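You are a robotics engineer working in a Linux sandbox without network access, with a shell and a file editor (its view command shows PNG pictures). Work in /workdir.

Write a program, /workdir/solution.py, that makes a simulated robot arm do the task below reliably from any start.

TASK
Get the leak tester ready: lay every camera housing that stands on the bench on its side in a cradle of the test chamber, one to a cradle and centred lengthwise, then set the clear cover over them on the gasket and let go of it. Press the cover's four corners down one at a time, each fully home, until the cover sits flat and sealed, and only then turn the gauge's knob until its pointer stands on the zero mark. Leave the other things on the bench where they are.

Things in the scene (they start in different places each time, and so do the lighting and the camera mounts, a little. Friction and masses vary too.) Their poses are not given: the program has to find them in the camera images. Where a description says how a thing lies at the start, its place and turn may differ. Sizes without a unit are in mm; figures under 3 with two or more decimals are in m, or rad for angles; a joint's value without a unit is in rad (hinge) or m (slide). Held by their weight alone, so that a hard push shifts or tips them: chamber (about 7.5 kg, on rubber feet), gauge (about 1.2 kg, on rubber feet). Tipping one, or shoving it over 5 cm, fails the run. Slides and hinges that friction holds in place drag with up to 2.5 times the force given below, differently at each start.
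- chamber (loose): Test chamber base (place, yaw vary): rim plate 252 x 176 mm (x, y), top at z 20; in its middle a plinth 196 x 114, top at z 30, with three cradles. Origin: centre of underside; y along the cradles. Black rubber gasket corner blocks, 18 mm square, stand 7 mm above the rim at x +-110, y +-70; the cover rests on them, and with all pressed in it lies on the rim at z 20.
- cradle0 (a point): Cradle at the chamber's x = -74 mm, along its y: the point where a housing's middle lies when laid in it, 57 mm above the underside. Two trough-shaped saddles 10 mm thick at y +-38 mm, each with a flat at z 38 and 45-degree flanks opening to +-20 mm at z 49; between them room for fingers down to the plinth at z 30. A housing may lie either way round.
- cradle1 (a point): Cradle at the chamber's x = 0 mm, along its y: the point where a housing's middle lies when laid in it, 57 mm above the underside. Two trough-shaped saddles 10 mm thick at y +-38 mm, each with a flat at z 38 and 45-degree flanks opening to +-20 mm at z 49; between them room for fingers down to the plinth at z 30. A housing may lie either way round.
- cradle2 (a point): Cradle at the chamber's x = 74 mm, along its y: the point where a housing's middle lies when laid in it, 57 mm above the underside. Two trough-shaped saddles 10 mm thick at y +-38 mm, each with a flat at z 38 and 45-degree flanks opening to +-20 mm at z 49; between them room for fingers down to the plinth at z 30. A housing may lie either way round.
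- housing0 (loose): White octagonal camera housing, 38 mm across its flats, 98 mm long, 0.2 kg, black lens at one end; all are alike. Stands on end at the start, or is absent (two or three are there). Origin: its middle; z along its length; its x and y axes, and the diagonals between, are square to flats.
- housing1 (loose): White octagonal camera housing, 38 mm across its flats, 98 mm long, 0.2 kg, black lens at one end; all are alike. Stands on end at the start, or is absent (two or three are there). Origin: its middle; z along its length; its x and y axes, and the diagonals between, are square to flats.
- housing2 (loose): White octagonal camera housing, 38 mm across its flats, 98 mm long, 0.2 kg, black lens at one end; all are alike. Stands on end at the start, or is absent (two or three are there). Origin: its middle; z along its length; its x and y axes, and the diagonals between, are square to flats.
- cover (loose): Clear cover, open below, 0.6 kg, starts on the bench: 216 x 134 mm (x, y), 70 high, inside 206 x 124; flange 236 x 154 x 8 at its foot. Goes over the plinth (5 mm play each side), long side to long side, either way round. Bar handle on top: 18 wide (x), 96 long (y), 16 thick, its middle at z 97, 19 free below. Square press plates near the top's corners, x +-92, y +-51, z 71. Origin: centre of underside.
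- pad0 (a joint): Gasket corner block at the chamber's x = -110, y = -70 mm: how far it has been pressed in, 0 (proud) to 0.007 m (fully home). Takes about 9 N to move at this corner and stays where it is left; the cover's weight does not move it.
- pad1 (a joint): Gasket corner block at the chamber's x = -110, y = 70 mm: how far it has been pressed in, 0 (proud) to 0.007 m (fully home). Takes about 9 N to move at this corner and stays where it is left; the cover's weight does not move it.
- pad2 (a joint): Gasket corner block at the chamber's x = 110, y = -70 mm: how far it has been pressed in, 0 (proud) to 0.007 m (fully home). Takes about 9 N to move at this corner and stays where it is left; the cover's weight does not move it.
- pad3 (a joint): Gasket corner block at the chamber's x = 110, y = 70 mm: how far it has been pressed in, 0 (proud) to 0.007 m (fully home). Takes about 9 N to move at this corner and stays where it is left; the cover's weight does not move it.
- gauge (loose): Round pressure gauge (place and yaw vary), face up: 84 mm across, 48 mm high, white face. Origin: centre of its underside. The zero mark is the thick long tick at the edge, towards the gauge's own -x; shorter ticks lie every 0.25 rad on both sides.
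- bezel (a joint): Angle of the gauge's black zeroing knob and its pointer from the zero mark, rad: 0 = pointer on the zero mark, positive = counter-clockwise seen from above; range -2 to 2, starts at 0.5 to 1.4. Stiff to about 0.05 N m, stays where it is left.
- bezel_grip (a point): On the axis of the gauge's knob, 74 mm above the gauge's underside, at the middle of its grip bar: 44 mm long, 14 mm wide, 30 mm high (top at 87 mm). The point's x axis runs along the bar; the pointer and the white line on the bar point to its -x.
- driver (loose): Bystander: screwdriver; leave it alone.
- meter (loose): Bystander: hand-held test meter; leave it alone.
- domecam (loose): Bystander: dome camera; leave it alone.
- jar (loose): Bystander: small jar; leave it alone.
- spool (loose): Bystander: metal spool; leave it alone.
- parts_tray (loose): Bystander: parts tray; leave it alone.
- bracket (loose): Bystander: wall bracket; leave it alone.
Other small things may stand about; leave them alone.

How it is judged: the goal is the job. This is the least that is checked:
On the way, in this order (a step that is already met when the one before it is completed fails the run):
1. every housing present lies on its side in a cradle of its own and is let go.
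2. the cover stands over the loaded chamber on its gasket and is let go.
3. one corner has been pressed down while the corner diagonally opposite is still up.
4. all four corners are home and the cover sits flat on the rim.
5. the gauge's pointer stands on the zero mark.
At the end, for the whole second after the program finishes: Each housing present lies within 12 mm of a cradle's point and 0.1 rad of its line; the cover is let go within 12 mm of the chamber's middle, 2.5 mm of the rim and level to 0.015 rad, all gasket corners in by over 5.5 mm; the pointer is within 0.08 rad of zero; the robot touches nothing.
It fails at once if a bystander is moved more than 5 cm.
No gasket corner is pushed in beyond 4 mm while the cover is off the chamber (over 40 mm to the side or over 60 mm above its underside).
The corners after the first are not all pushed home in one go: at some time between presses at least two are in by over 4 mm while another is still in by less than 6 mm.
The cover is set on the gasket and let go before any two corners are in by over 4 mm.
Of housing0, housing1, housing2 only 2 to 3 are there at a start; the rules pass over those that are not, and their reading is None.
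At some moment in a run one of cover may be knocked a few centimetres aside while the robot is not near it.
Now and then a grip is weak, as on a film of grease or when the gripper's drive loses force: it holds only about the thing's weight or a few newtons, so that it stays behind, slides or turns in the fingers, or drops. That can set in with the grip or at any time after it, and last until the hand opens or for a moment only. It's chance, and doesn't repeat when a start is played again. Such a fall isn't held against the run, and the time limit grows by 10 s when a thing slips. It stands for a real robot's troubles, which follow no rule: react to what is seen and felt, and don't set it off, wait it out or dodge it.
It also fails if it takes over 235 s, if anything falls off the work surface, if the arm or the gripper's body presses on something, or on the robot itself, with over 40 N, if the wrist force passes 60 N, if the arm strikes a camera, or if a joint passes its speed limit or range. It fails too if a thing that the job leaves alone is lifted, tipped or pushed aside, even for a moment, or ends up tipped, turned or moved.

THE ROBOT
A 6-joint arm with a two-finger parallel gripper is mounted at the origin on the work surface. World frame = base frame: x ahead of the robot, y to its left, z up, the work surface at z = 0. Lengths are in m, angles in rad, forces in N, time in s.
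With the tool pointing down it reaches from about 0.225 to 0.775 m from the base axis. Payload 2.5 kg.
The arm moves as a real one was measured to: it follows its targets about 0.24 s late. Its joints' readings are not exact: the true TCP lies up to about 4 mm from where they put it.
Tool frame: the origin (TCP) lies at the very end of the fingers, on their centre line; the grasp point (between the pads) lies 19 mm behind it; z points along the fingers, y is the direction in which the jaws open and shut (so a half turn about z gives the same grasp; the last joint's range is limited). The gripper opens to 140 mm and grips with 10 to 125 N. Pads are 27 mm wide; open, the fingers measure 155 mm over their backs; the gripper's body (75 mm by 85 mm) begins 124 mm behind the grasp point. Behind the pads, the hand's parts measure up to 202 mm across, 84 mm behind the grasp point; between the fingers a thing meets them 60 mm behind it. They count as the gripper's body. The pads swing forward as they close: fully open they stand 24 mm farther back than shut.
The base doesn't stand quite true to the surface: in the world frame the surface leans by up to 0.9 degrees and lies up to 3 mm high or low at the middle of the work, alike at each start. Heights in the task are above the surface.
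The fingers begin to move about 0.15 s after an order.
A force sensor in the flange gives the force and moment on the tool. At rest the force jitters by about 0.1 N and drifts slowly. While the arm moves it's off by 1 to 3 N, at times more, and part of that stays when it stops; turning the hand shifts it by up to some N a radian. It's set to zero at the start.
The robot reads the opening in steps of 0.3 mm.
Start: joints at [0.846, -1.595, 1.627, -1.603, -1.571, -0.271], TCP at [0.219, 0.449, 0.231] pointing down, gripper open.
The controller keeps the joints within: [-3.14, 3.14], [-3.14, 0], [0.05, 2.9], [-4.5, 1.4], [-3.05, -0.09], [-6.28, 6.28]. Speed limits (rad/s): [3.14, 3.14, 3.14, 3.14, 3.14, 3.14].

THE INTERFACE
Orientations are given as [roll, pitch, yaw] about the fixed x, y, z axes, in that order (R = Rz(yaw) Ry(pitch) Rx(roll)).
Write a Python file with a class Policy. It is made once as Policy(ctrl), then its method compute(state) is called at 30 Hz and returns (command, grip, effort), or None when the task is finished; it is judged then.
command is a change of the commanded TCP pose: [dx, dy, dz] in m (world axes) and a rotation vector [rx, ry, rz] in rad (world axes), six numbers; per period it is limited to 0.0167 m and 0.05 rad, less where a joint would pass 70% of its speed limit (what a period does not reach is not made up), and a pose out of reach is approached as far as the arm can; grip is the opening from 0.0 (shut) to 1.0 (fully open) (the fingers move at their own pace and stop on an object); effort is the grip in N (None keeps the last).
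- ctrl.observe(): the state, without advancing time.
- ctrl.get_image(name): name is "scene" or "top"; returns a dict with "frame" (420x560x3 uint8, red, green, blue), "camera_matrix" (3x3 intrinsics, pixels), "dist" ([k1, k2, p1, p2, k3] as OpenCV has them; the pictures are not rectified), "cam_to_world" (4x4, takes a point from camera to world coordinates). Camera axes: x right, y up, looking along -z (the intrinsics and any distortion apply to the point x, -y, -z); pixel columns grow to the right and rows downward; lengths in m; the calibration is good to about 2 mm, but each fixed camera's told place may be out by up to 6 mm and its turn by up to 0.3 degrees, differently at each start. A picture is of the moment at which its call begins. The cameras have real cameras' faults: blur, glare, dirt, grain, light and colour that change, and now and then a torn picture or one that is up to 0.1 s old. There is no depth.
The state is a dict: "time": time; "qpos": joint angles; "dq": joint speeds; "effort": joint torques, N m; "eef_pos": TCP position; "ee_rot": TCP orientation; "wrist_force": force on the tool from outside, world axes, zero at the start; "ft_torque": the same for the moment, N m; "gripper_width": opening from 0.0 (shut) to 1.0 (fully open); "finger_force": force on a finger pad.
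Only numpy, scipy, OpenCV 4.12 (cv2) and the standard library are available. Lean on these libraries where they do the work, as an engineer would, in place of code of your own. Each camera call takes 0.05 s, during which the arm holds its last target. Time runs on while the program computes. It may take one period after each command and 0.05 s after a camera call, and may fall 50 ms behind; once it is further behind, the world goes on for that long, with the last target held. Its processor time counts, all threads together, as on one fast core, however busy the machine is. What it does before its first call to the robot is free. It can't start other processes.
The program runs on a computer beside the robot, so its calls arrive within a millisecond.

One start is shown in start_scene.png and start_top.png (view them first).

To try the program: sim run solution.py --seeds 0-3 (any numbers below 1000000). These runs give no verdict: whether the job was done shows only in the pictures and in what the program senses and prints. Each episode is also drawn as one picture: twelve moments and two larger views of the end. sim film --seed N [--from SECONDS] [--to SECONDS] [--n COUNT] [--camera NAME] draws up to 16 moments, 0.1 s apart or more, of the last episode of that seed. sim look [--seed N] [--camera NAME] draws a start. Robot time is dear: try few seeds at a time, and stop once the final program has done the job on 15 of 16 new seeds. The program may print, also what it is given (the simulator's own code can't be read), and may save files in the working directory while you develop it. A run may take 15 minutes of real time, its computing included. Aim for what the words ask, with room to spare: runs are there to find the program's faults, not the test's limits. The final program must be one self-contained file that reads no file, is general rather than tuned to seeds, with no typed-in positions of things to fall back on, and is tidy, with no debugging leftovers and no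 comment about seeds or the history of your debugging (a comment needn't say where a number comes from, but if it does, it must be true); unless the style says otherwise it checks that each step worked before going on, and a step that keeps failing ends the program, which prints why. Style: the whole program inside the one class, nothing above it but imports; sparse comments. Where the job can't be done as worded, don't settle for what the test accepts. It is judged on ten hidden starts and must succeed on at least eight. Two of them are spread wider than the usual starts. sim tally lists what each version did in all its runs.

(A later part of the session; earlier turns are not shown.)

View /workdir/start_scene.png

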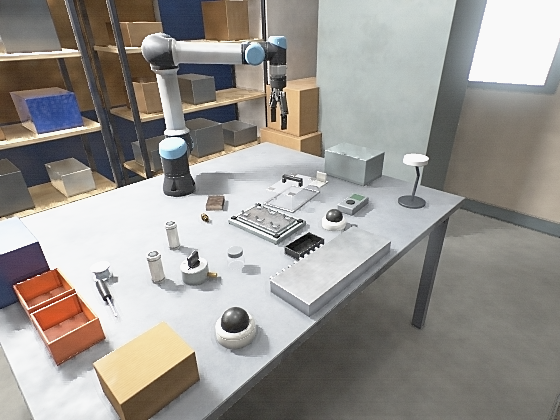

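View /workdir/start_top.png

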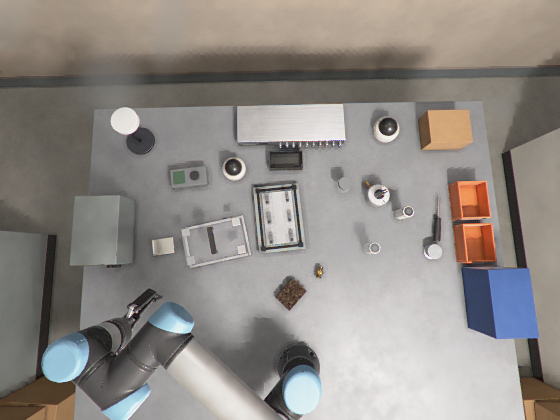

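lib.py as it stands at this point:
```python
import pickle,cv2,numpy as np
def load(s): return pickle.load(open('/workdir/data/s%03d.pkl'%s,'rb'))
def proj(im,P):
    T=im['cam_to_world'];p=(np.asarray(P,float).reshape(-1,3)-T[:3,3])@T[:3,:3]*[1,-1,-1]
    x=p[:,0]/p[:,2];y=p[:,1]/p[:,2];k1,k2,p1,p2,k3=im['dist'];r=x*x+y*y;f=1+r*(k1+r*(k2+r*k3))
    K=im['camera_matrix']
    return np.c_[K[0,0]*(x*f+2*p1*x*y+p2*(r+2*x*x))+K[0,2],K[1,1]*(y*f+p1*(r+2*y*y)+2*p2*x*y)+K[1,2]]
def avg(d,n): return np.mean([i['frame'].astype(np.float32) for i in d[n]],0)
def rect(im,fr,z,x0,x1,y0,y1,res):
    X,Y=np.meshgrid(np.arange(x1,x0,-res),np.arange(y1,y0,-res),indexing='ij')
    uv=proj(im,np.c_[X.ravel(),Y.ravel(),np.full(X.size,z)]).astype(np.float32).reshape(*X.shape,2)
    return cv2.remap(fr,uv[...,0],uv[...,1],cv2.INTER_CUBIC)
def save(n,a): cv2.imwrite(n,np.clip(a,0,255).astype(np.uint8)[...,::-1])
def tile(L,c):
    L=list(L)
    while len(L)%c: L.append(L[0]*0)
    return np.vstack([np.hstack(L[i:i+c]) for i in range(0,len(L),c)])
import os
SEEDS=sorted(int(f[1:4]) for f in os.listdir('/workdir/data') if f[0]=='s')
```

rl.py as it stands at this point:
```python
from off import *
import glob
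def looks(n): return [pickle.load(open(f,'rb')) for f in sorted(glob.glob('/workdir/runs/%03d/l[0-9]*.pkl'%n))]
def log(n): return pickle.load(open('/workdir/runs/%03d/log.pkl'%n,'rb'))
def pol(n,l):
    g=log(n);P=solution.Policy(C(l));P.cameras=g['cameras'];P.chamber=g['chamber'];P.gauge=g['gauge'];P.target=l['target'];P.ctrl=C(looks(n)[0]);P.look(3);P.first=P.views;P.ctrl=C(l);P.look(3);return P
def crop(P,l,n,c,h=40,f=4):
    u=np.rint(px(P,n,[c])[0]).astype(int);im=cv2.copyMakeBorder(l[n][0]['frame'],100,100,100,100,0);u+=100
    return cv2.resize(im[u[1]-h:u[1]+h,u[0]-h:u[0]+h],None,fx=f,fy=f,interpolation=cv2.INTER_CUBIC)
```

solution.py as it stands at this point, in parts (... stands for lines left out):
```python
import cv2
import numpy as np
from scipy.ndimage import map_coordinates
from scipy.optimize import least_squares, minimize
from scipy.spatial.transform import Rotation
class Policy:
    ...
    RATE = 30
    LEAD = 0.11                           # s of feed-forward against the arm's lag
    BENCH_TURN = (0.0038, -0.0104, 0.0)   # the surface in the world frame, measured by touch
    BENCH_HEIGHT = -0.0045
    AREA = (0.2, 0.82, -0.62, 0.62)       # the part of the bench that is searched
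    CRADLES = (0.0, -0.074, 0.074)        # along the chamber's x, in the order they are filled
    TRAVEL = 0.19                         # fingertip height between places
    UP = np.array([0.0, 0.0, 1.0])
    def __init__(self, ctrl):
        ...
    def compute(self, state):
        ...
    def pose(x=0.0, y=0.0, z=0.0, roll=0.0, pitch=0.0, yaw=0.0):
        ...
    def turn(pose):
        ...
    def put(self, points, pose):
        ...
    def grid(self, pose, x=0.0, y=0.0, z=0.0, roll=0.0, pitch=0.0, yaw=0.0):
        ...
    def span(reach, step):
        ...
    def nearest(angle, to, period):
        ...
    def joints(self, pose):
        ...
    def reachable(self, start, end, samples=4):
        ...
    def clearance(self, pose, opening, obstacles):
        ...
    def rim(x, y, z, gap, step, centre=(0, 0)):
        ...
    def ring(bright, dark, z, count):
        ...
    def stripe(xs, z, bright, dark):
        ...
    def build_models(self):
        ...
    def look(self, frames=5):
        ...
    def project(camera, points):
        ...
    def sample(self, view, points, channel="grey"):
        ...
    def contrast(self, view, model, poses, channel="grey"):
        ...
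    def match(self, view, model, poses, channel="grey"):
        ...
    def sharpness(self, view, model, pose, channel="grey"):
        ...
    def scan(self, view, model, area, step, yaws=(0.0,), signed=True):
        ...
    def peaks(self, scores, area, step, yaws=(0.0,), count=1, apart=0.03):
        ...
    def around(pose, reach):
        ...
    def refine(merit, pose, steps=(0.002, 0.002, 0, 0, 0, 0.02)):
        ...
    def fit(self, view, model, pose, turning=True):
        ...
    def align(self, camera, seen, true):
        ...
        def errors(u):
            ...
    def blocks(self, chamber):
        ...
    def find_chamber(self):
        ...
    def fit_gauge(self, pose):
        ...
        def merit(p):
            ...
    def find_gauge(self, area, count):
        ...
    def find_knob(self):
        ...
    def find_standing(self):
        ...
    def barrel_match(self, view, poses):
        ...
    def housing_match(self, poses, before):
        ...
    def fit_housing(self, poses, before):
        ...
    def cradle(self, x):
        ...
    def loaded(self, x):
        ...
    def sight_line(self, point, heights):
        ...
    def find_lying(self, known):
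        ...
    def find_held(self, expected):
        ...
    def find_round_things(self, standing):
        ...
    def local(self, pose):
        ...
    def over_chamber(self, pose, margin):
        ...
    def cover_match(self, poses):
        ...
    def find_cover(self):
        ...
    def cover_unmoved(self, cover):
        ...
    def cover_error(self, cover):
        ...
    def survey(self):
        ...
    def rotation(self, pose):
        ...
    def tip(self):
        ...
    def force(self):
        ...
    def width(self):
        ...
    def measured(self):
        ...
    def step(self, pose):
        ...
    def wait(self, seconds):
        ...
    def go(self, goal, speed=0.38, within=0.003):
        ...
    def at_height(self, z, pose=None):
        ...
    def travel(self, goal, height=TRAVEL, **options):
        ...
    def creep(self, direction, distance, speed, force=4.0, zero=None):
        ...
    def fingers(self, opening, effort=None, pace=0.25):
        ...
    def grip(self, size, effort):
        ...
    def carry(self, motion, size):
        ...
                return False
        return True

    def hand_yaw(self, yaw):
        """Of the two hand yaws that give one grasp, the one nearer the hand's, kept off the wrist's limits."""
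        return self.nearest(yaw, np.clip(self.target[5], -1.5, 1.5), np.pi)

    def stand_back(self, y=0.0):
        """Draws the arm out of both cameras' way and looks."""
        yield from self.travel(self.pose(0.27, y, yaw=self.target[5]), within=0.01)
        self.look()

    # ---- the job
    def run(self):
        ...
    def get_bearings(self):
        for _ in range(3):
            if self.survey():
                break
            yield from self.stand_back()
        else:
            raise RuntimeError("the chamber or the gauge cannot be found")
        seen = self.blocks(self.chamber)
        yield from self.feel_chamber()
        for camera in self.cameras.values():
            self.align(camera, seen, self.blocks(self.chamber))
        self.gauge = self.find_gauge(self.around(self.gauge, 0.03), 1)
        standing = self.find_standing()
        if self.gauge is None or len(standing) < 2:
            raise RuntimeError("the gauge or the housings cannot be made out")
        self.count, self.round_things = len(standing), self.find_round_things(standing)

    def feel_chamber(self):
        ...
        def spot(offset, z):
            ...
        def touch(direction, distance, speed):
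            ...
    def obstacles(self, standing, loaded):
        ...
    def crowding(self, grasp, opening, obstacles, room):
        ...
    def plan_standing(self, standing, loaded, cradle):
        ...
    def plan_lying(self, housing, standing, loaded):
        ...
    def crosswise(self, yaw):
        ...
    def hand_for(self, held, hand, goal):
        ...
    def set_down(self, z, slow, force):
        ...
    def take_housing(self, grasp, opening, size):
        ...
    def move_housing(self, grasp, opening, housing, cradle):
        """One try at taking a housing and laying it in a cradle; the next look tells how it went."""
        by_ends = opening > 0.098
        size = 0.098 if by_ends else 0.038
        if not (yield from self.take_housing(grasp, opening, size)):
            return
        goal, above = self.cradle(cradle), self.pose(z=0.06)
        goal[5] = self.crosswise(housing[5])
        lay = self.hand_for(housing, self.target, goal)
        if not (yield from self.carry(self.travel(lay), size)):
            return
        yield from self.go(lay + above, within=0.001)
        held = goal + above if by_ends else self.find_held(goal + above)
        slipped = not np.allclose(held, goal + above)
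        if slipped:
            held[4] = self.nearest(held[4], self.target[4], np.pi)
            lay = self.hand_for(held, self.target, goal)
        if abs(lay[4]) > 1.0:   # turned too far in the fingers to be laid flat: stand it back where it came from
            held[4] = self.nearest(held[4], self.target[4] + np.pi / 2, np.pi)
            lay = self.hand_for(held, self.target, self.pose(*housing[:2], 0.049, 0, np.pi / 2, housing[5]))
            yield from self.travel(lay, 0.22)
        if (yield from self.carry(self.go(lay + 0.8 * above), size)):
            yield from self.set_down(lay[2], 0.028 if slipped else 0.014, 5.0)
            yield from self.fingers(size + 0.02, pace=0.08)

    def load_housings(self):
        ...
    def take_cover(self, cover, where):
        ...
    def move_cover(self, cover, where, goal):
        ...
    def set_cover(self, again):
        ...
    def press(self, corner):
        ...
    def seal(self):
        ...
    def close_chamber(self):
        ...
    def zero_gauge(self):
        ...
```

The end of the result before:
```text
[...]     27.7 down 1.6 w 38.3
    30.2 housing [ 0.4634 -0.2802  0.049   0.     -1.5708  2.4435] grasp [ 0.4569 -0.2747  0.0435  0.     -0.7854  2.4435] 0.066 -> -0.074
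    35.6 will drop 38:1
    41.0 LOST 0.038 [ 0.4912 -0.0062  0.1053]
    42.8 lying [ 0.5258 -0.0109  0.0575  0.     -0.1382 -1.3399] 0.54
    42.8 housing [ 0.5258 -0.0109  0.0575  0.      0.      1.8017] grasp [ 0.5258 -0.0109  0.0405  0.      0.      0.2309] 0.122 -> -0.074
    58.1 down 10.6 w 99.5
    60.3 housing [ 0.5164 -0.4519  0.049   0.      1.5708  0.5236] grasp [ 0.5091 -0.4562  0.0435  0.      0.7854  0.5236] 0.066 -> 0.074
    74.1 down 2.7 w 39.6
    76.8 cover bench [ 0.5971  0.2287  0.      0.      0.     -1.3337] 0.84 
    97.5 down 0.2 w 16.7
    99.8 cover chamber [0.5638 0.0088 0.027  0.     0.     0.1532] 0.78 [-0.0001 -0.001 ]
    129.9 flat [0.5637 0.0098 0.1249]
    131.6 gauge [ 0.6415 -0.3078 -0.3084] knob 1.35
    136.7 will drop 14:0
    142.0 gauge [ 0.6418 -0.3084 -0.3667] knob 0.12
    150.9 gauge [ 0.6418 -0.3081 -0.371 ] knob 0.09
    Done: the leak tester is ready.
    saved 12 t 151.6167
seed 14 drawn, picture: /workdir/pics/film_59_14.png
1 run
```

```bash
cd /workdir; sed -i 's/0.028 if slipped else 0.014, 5.0/0.014 if grasp[4] and not slipped else 0.028, 5.0/' solution.py; grep -n "not slipped" solution.py; md5sum solution.py; sim run solution.py --seeds 2001-2004; sim film --seed 2001 --camera top --n 2 --from 0
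```

```text
747:            yield from self.set_down(lay[2], 0.014 if grasp[4] and not slipped else 0.028, 5.0)
9396c104a025b5bf6093ebd6c606a35d  solution.py
seed 2001: ran (112.8 s, 2.97 s of it while the program computed)
  peaks (forces smoothed over 0.04 s; joint_speed as a share of its limit): {'wrist_N': 38.16, 'joint_speed': 0.46}
  printed:
    Done: the leak tester is ready.
seed 2002: ran (120.75 s, 3.18 s of it while the program computed)
  peaks (forces smoothed over 0.04 s; joint_speed as a share of its limit): {'wrist_N': 38.87, 'joint_speed': 0.44}
  printed:
    Done: the leak tester is ready.
seed 2003: ran (118.36 s, 2.99 s of it while the program computed)
  peaks (forces smoothed over 0.04 s; joint_speed as a share of its limit): {'wrist_N': 37.53, 'joint_speed': 0.51}
  printed:
    Done: the leak tester is ready.
seed 2004: ran (113.83 s, 3.03 s of it while the program computed)
  peaks (forces smoothed over 0.04 s; joint_speed as a share of its limit): {'wrist_N': 38.22, 'joint_speed': 0.51}
  printed:
    Done: the leak tester is ready.
seed 2001 drawn, picture: /workdir/pics/film_63_2001.png
seed 2002 drawn, picture: /workdir/pics/film_63_2002.png
seed 2003 drawn, picture: /workdir/pics/film_63_2003.png
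seed 2004 drawn, picture: /workdir/pics/film_63_2004.png
4 run
picture: /workdir/pics/part_2_2001.png
```

View /workdir/pics/part_2_2001.png

```bash
cd /workdir; sim run solution.py --seeds 2005-2008; python3 -c "
import cv2;print(cv2.imread('pics/part_2_2001.png').shape)"
```

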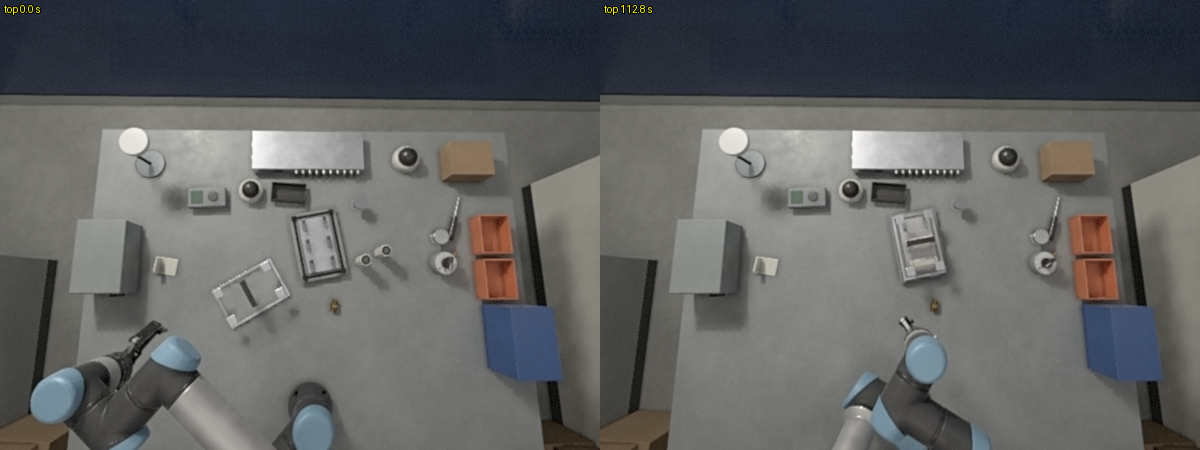

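```text
seed 2005: ran (114.37 s, 3.08 s of it while the program computed)
  peaks (forces smoothed over 0.04 s; joint_speed as a share of its limit): {'wrist_N': 38.09, 'joint_speed': 0.44}
  printed:
    Done: the leak tester is ready.
seed 2006: ran (118.36 s, 2.06 s of it while the program computed)
  peaks (forces smoothed over 0.04 s; joint_speed as a share of its limit): {'wrist_N': 38.06, 'joint_speed': 0.42}
  printed:
    Done: the leak tester is ready.
seed 2007: ran (133.22 s, 3.09 s of it while the program computed)
  peaks (forces smoothed over 0.04 s; joint_speed as a share of its limit): {'wrist_N': 38.57, 'joint_speed': 0.43}
  printed:
    Done: the leak tester is ready.
seed 2008: ran (121.05 s, 2.12 s of it while the program computed)
  peaks (forces smoothed over 0.04 s; joint_speed as a share of its limit): {'wrist_N': 38.19, 'joint_speed': 0.38}
  printed:
    Done: the leak tester is ready.
seed 2005 drawn, picture: /workdir/pics/film_67_2005.png
seed 2006 drawn, picture: /workdir/pics/film_67_2006.png
seed 2007 drawn, picture: /workdir/pics/film_67_2007.png
seed 2008 drawn, picture: /workdir/pics/film_67_2008.png
4 run
(450, 1200, 3)
```

```bash
cd /workdir; sim run solution.py --seeds 2009-2012 | grep -v drawn; sim run solution.py --seeds 2013-2016 | grep -v drawn
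cat > chk.py <<'E'
import subprocess,cv2,numpy as np,sys,glob
from lib import tile
L=[];E=[]
for s in map(int,sys.argv[1:]):
    f=subprocess.run(f'sim film --seed {s} --camera top --n 2 --from 0',shell=True,capture_output=True,text=True).stdout.split()[-1]
    im=cv2.imread(f);g=im.mean(2).astype(np.float32);g=g/(cv2.GaussianBlur(g,(0,0),5)+10);a,b=g[:,:600],g[:,600:]
    o=cv2.resize((np.dstack([b,b,a])*140)[145:335,130:490],(480,253),interpolation=cv2.INTER_CUBIC);cv2.putText(o,str(s),(3,18),0,.6,(0,255,255),2);L.append(o)
    e=cv2.imread(sorted(glob.glob(f'pics/film_*_{s}.png'))[-1])[675:,600:]
    e=cv2.resize(e[195:315,130:350],(480,262),interpolation=cv2.INTER_CUBIC);cv2.putText(e,str(s),(3,18),0,.6,(0,255,255),2);E.append(e)
cv2.imwrite('m0.png',tile(L,4).clip(0,255));cv2.imwrite('m1.png',tile(E,4))
E
python3 chk.py $(seq 2001 2016)
```

View /workdir/m0.png

View /workdir/m1.png

```text
seed 2009: ran (120.57 s, 2.93 s of it while the program computed)
  peaks (forces smoothed over 0.04 s; joint_speed as a share of its limit): {'wrist_N': 38.35, 'joint_speed': 0.38}
  printed:
    Done: the leak tester is ready.
seed 2010: ran (113.72 s, 2.82 s of it while the program computed)
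  peaks (forces smoothed over 0.04 s; joint_speed as a share of its limit): {'wrist_N': 38.02, 'joint_speed': 0.4}
  printed:
    Done: the leak tester is ready.
seed 2011: ran (111.77 s, 2.91 s of it while the program computed)
  peaks (forces smoothed over 0.04 s; joint_speed as a share of its limit): {'wrist_N': 38.17, 'joint_speed': 0.42}
  printed:
    Done: the leak tester is ready.
seed 2012: ran (128.44 s, 3.24 s of it while the program computed)
  peaks (forces smoothed over 0.04 s; joint_speed as a share of its limit): {'wrist_N': 38.18, 'joint_speed': 0.4}
  printed:
    Done: the leak tester is ready.
4 run
seed 2013: ran (123.67 s, 2.84 s of it while the program computed)
  peaks (forces smoothed over 0.04 s; joint_speed as a share of its limit): {'wrist_N': 38.69, 'joint_speed': 0.43}
  printed:
    Done: the leak tester is ready.
seed 2014: ran (137.33 s, 3.93 s of it while the program computed)
  peaks (forces smoothed over 0.04 s; joint_speed as a share of its limit): {'wrist_N': 38.41, 'joint_speed': 0.42}
  printed:
    Done: the leak tester is ready.
seed 2015: ran (111.6 s, 2.93 s of it while the program computed)
  peaks (forces smoothed over 0.04 s; joint_speed as a share of its limit): {'wrist_N': 38.24, 'joint_speed': 0.51}
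  printed:
    Done: the leak tester is ready.
seed 2016: ran (126.22 s, 4.12 s of it while the program computed)
  peaks (forces smoothed over 0.04 s; joint_speed as a share of its limit): {'wrist_N': 38.21, 'joint_speed': 0.47}
  printed:
    Done: the leak tester is ready.
4 run
[ WARN:0@12.187] global loadsave.cpp:1063 imwrite_ Unsupported depth image for selected encoder is fallbacked to CV_8U.
```

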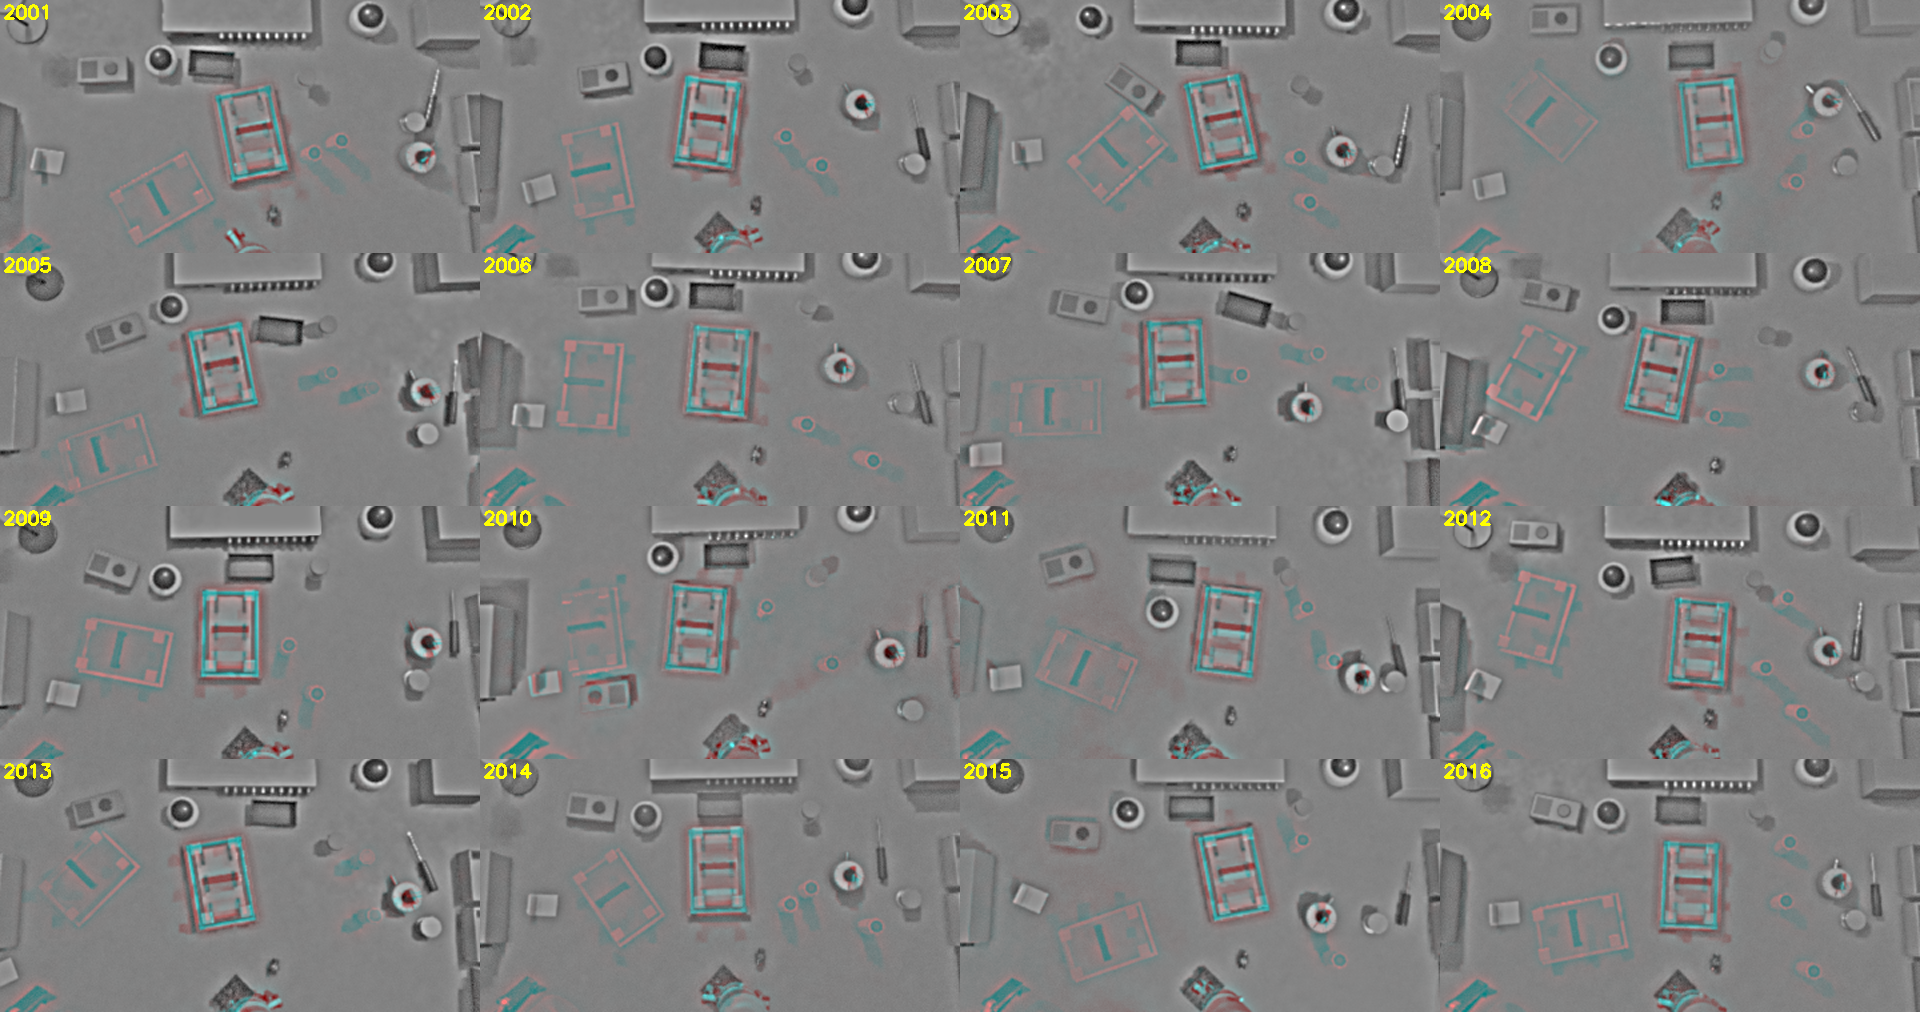

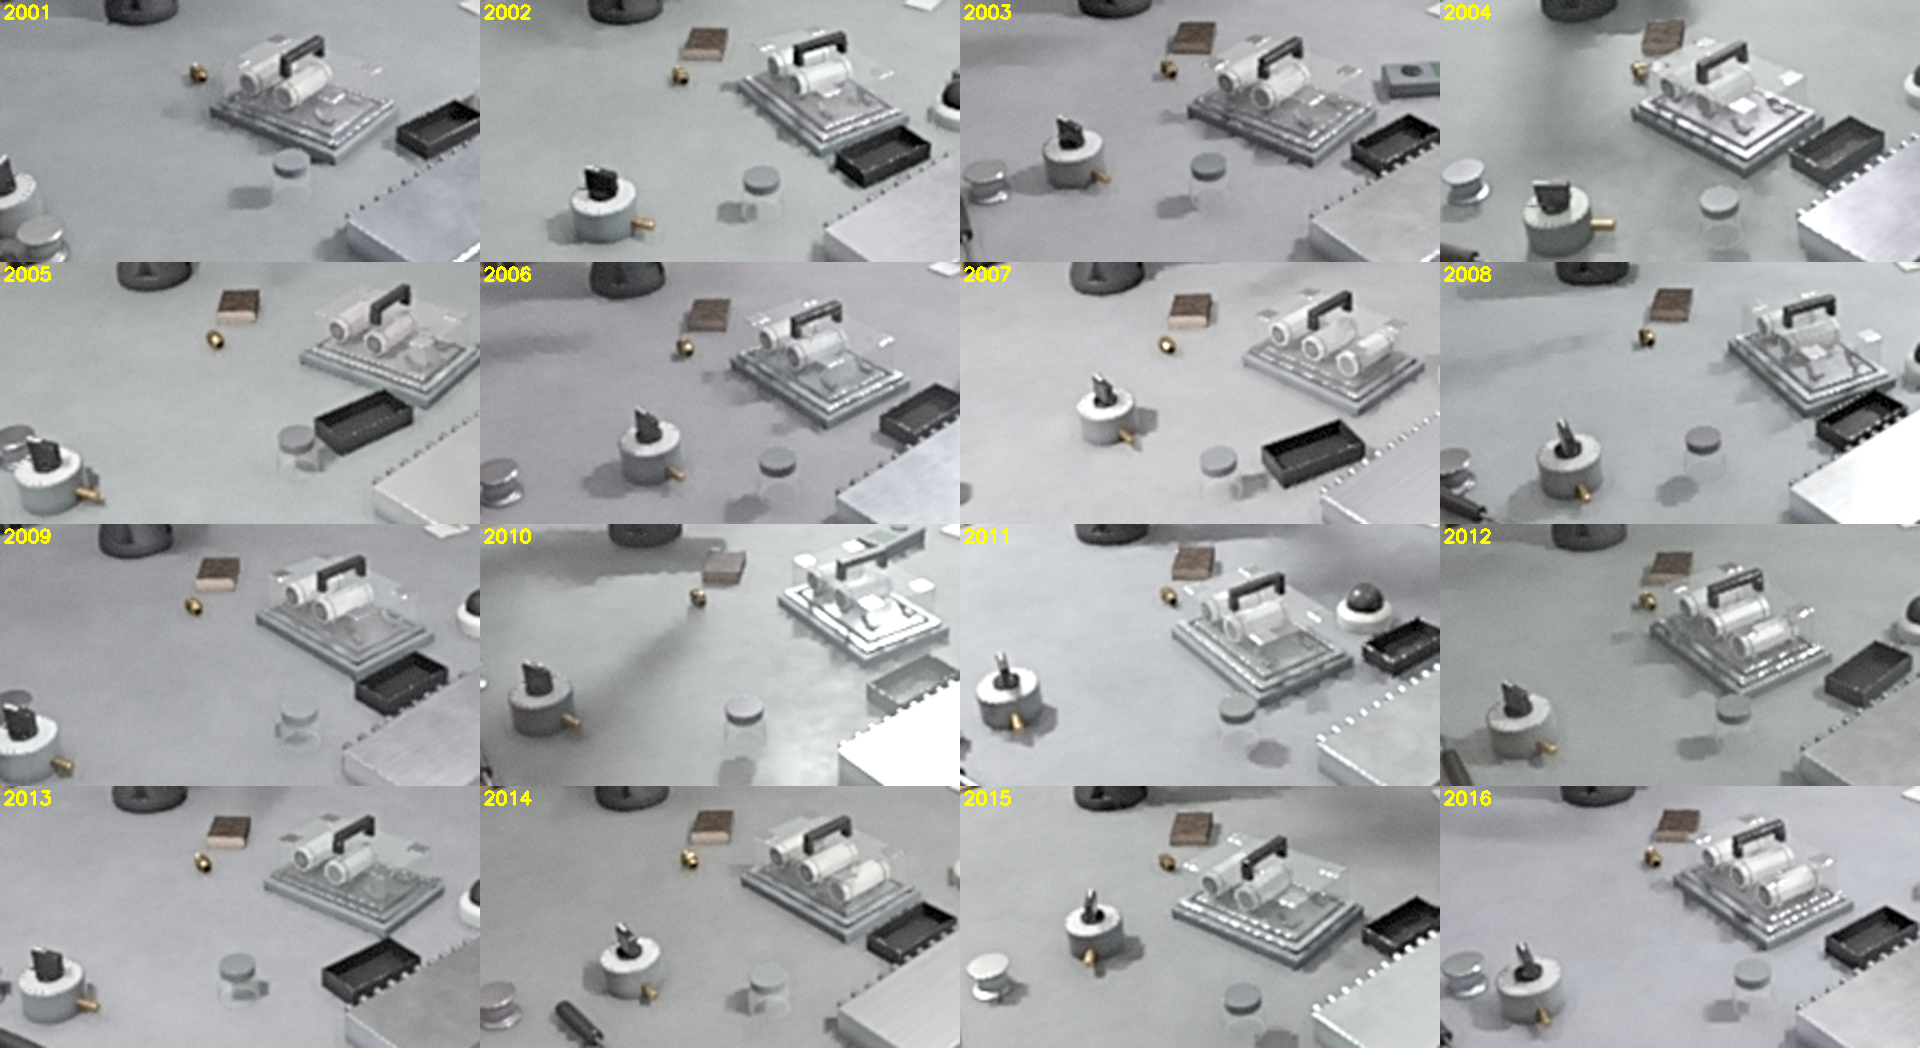

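```bash
cd /workdir; python3 - <<'E'
import subprocess,cv2,numpy as np
from lib import tile
L=[]
for s,box in((2010,(225,320,140,260)),(2015,(170,265,170,290)),(2008,(215,310,120,240))):
  for a,b in((0,28),(43,53),(70,110)):
    f=subprocess.run(f'sim film --seed {s} --camera top --n 2 --from {a} --to {b}',shell=True,capture_output=True,text=True).stdout.split()[-1];im=cv2.imread(f)
    for k,t in((0,a),(600,b)):
        c=cv2.resize(im[box[0]:box[1],k+box[2]:k+box[3]],(320,253),interpolation=cv2.INTER_CUBIC);c[::40,::2]=(0,255,255);c[::2,::40]=(0,255,255);cv2.putText(c,f'{s} t={t}',(3,18),0,.6,(0,0,255),2);L.append(c)
cv2.imwrite('m0.png',tile(L,6))
E
sim tally | tail -15; md5sum solution.py
```

View /workdir/m0.png

```text
version 1, grab.py: 40 runs, on seeds 0-39; peak wrist force 0 N, highest fall 0 mm, largest shift of a thing to be left alone 0 mm
version 2, e1.py: 3 runs, on seeds 0,3,23; peak wrist force 40 N, highest fall 0 mm, largest shift of a thing to be left alone 0 mm
version 3, dbg.py: 1 runs, on seeds 0; peak wrist force 43 N, highest fall 0 mm, largest shift of a thing to be left alone 0 mm
version 4, dbg.py: 3 runs, on seeds 11,25,36; peak wrist force 42 N, highest fall 0 mm, largest shift of a thing to be left alone 9 mm
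version 5, dbg.py: 1 runs, on seeds 3; peak wrist force 38 N, highest fall 96 mm, largest shift of a thing to be left alone 0 mm
version 6, dbg.py: 5 runs, on seeds 9,18,100-102; peak wrist force 39 N, highest fall 97 mm, largest shift of a thing to be left alone 4 mm
version 7, dbg.py: 6 runs, on seeds 14,103-106; peak wrist force 62 N, highest fall 98 mm, largest shift of a thing to be left alone 32 mm
version 8, solution.py as it stands: 16 runs, on seeds 2001-2016; peak wrist force 39 N, highest fall 3 mm, largest shift of a thing to be left alone 25 mm
9396c104a025b5bf6093ebd6c606a35d  solution.py
```

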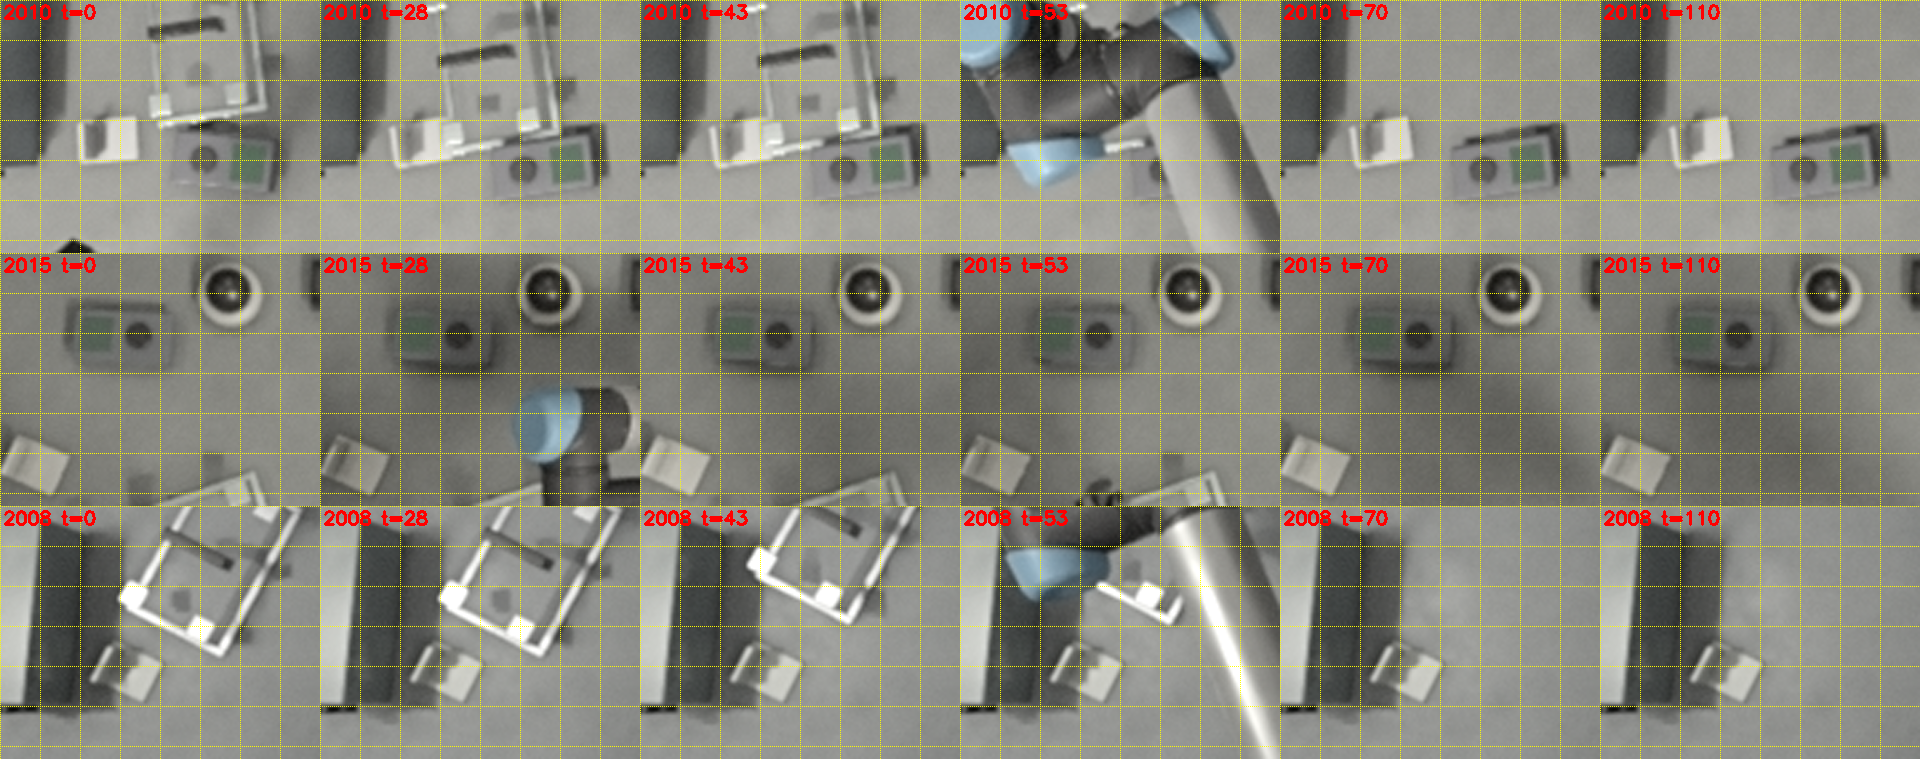

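```bash
cd /workdir; export OMP_NUM_THREADS=1; python3 - <<'E'
from rl import *
L=[]
for n,idx in((2,(0,2,4,6,9)),(7,None)):
    ls=looks(n);print(n,[(round(l['t']),l['who']) for l in ls])
    sb=[i for i,l in enumerate(ls) if l['who'] in('survey','stand_back')][:5]
    G=[pol(n,ls[i]).views['top']['grey'] for i in sb]
    for k in range(4):
        im=cv2.resize((np.dstack([G[k],G[k+1],G[k+1]])*140)[140:290,130:330],(480,360),interpolation=cv2.INTER_CUBIC)
        cv2.putText(im,'run %d: %d -> %d s'%(n,ls[sb[k]]['t'],ls[sb[k+1]]['t']),(3,18),0,.6,(255,255,0),2);L.append(im)
save('m0.png',tile(L,4))
E
grep -n "#" solution.py | wc -l; grep -n "print\|open(" solution.py; head -8 solution.py; wc -l solution.py
```

View /workdir/m0.png

```text
2 [(0, 'survey'), (22, 'move_housing'), (27, 'stand_back'), (39, 'move_housing'), (44, 'stand_back'), (52, 'move_housing'), (58, 'stand_back'), (62, 'set_cover'), (68, 'set_cover'), (75, 'stand_back'), (97, 'stand_back'), (107, 'stand_back')]
7 [(0, 'survey'), (21, 'find_held'), (28, 'stand_back'), (36, 'find_held'), (44, 'stand_back'), (55, 'stand_back'), (77, 'stand_back'), (109, 'stand_back'), (117, 'stand_back')]
25
575:            print("Done: the leak tester is ready.")
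577:            print(f"Stopped: {reason}.")
import cv2
import numpy as np
from scipy.ndimage import map_coordinates
from scipy.optimize import least_squares, minimize
from scipy.spatial.transform import Rotation


class Policy:
909 solution.py
```

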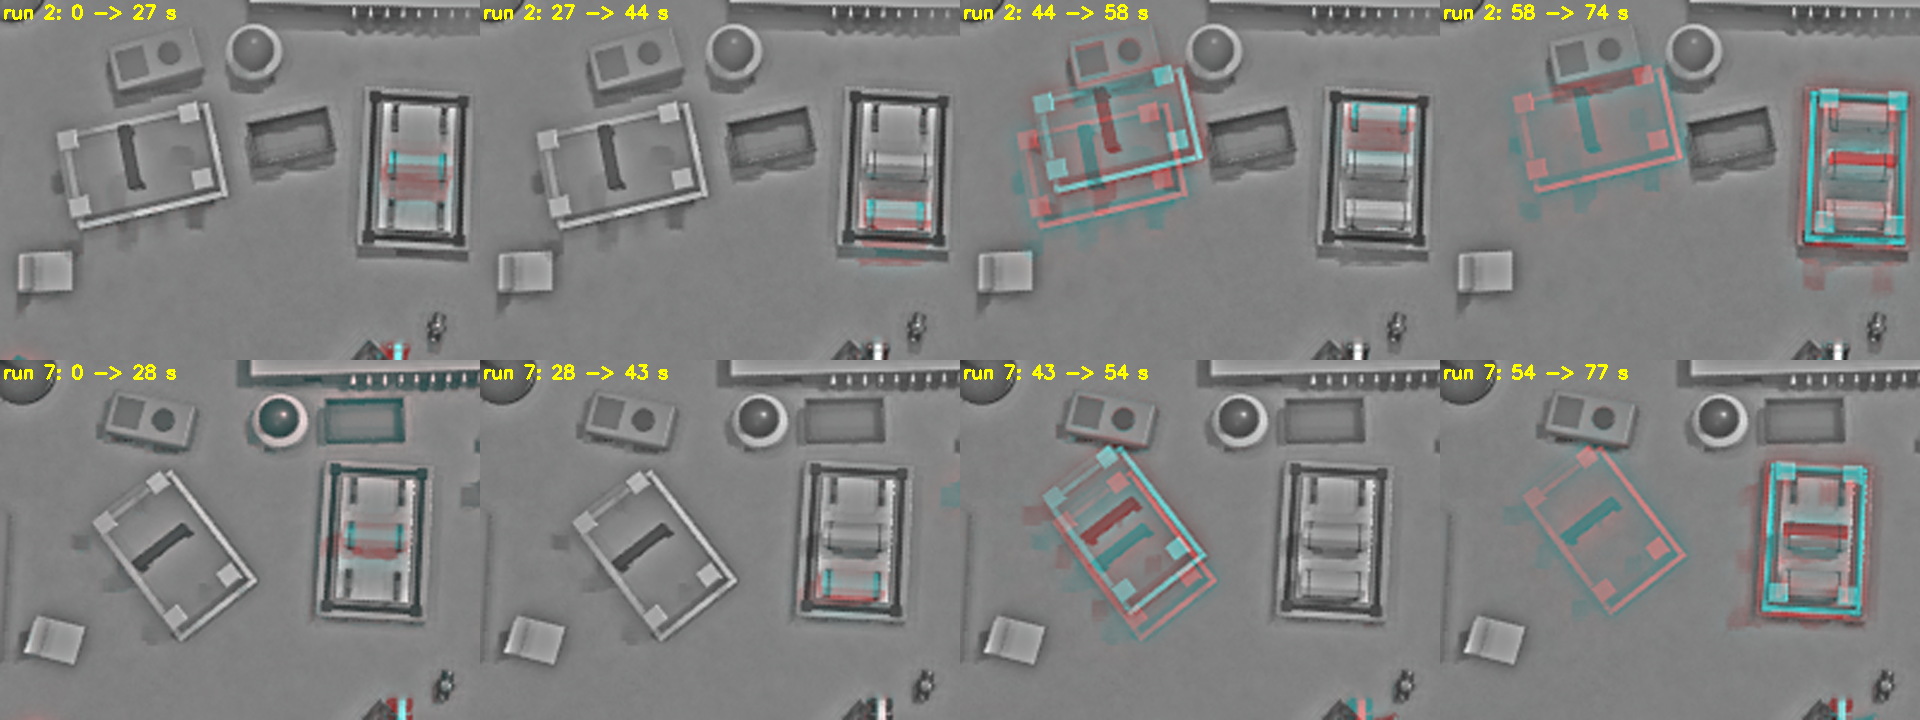

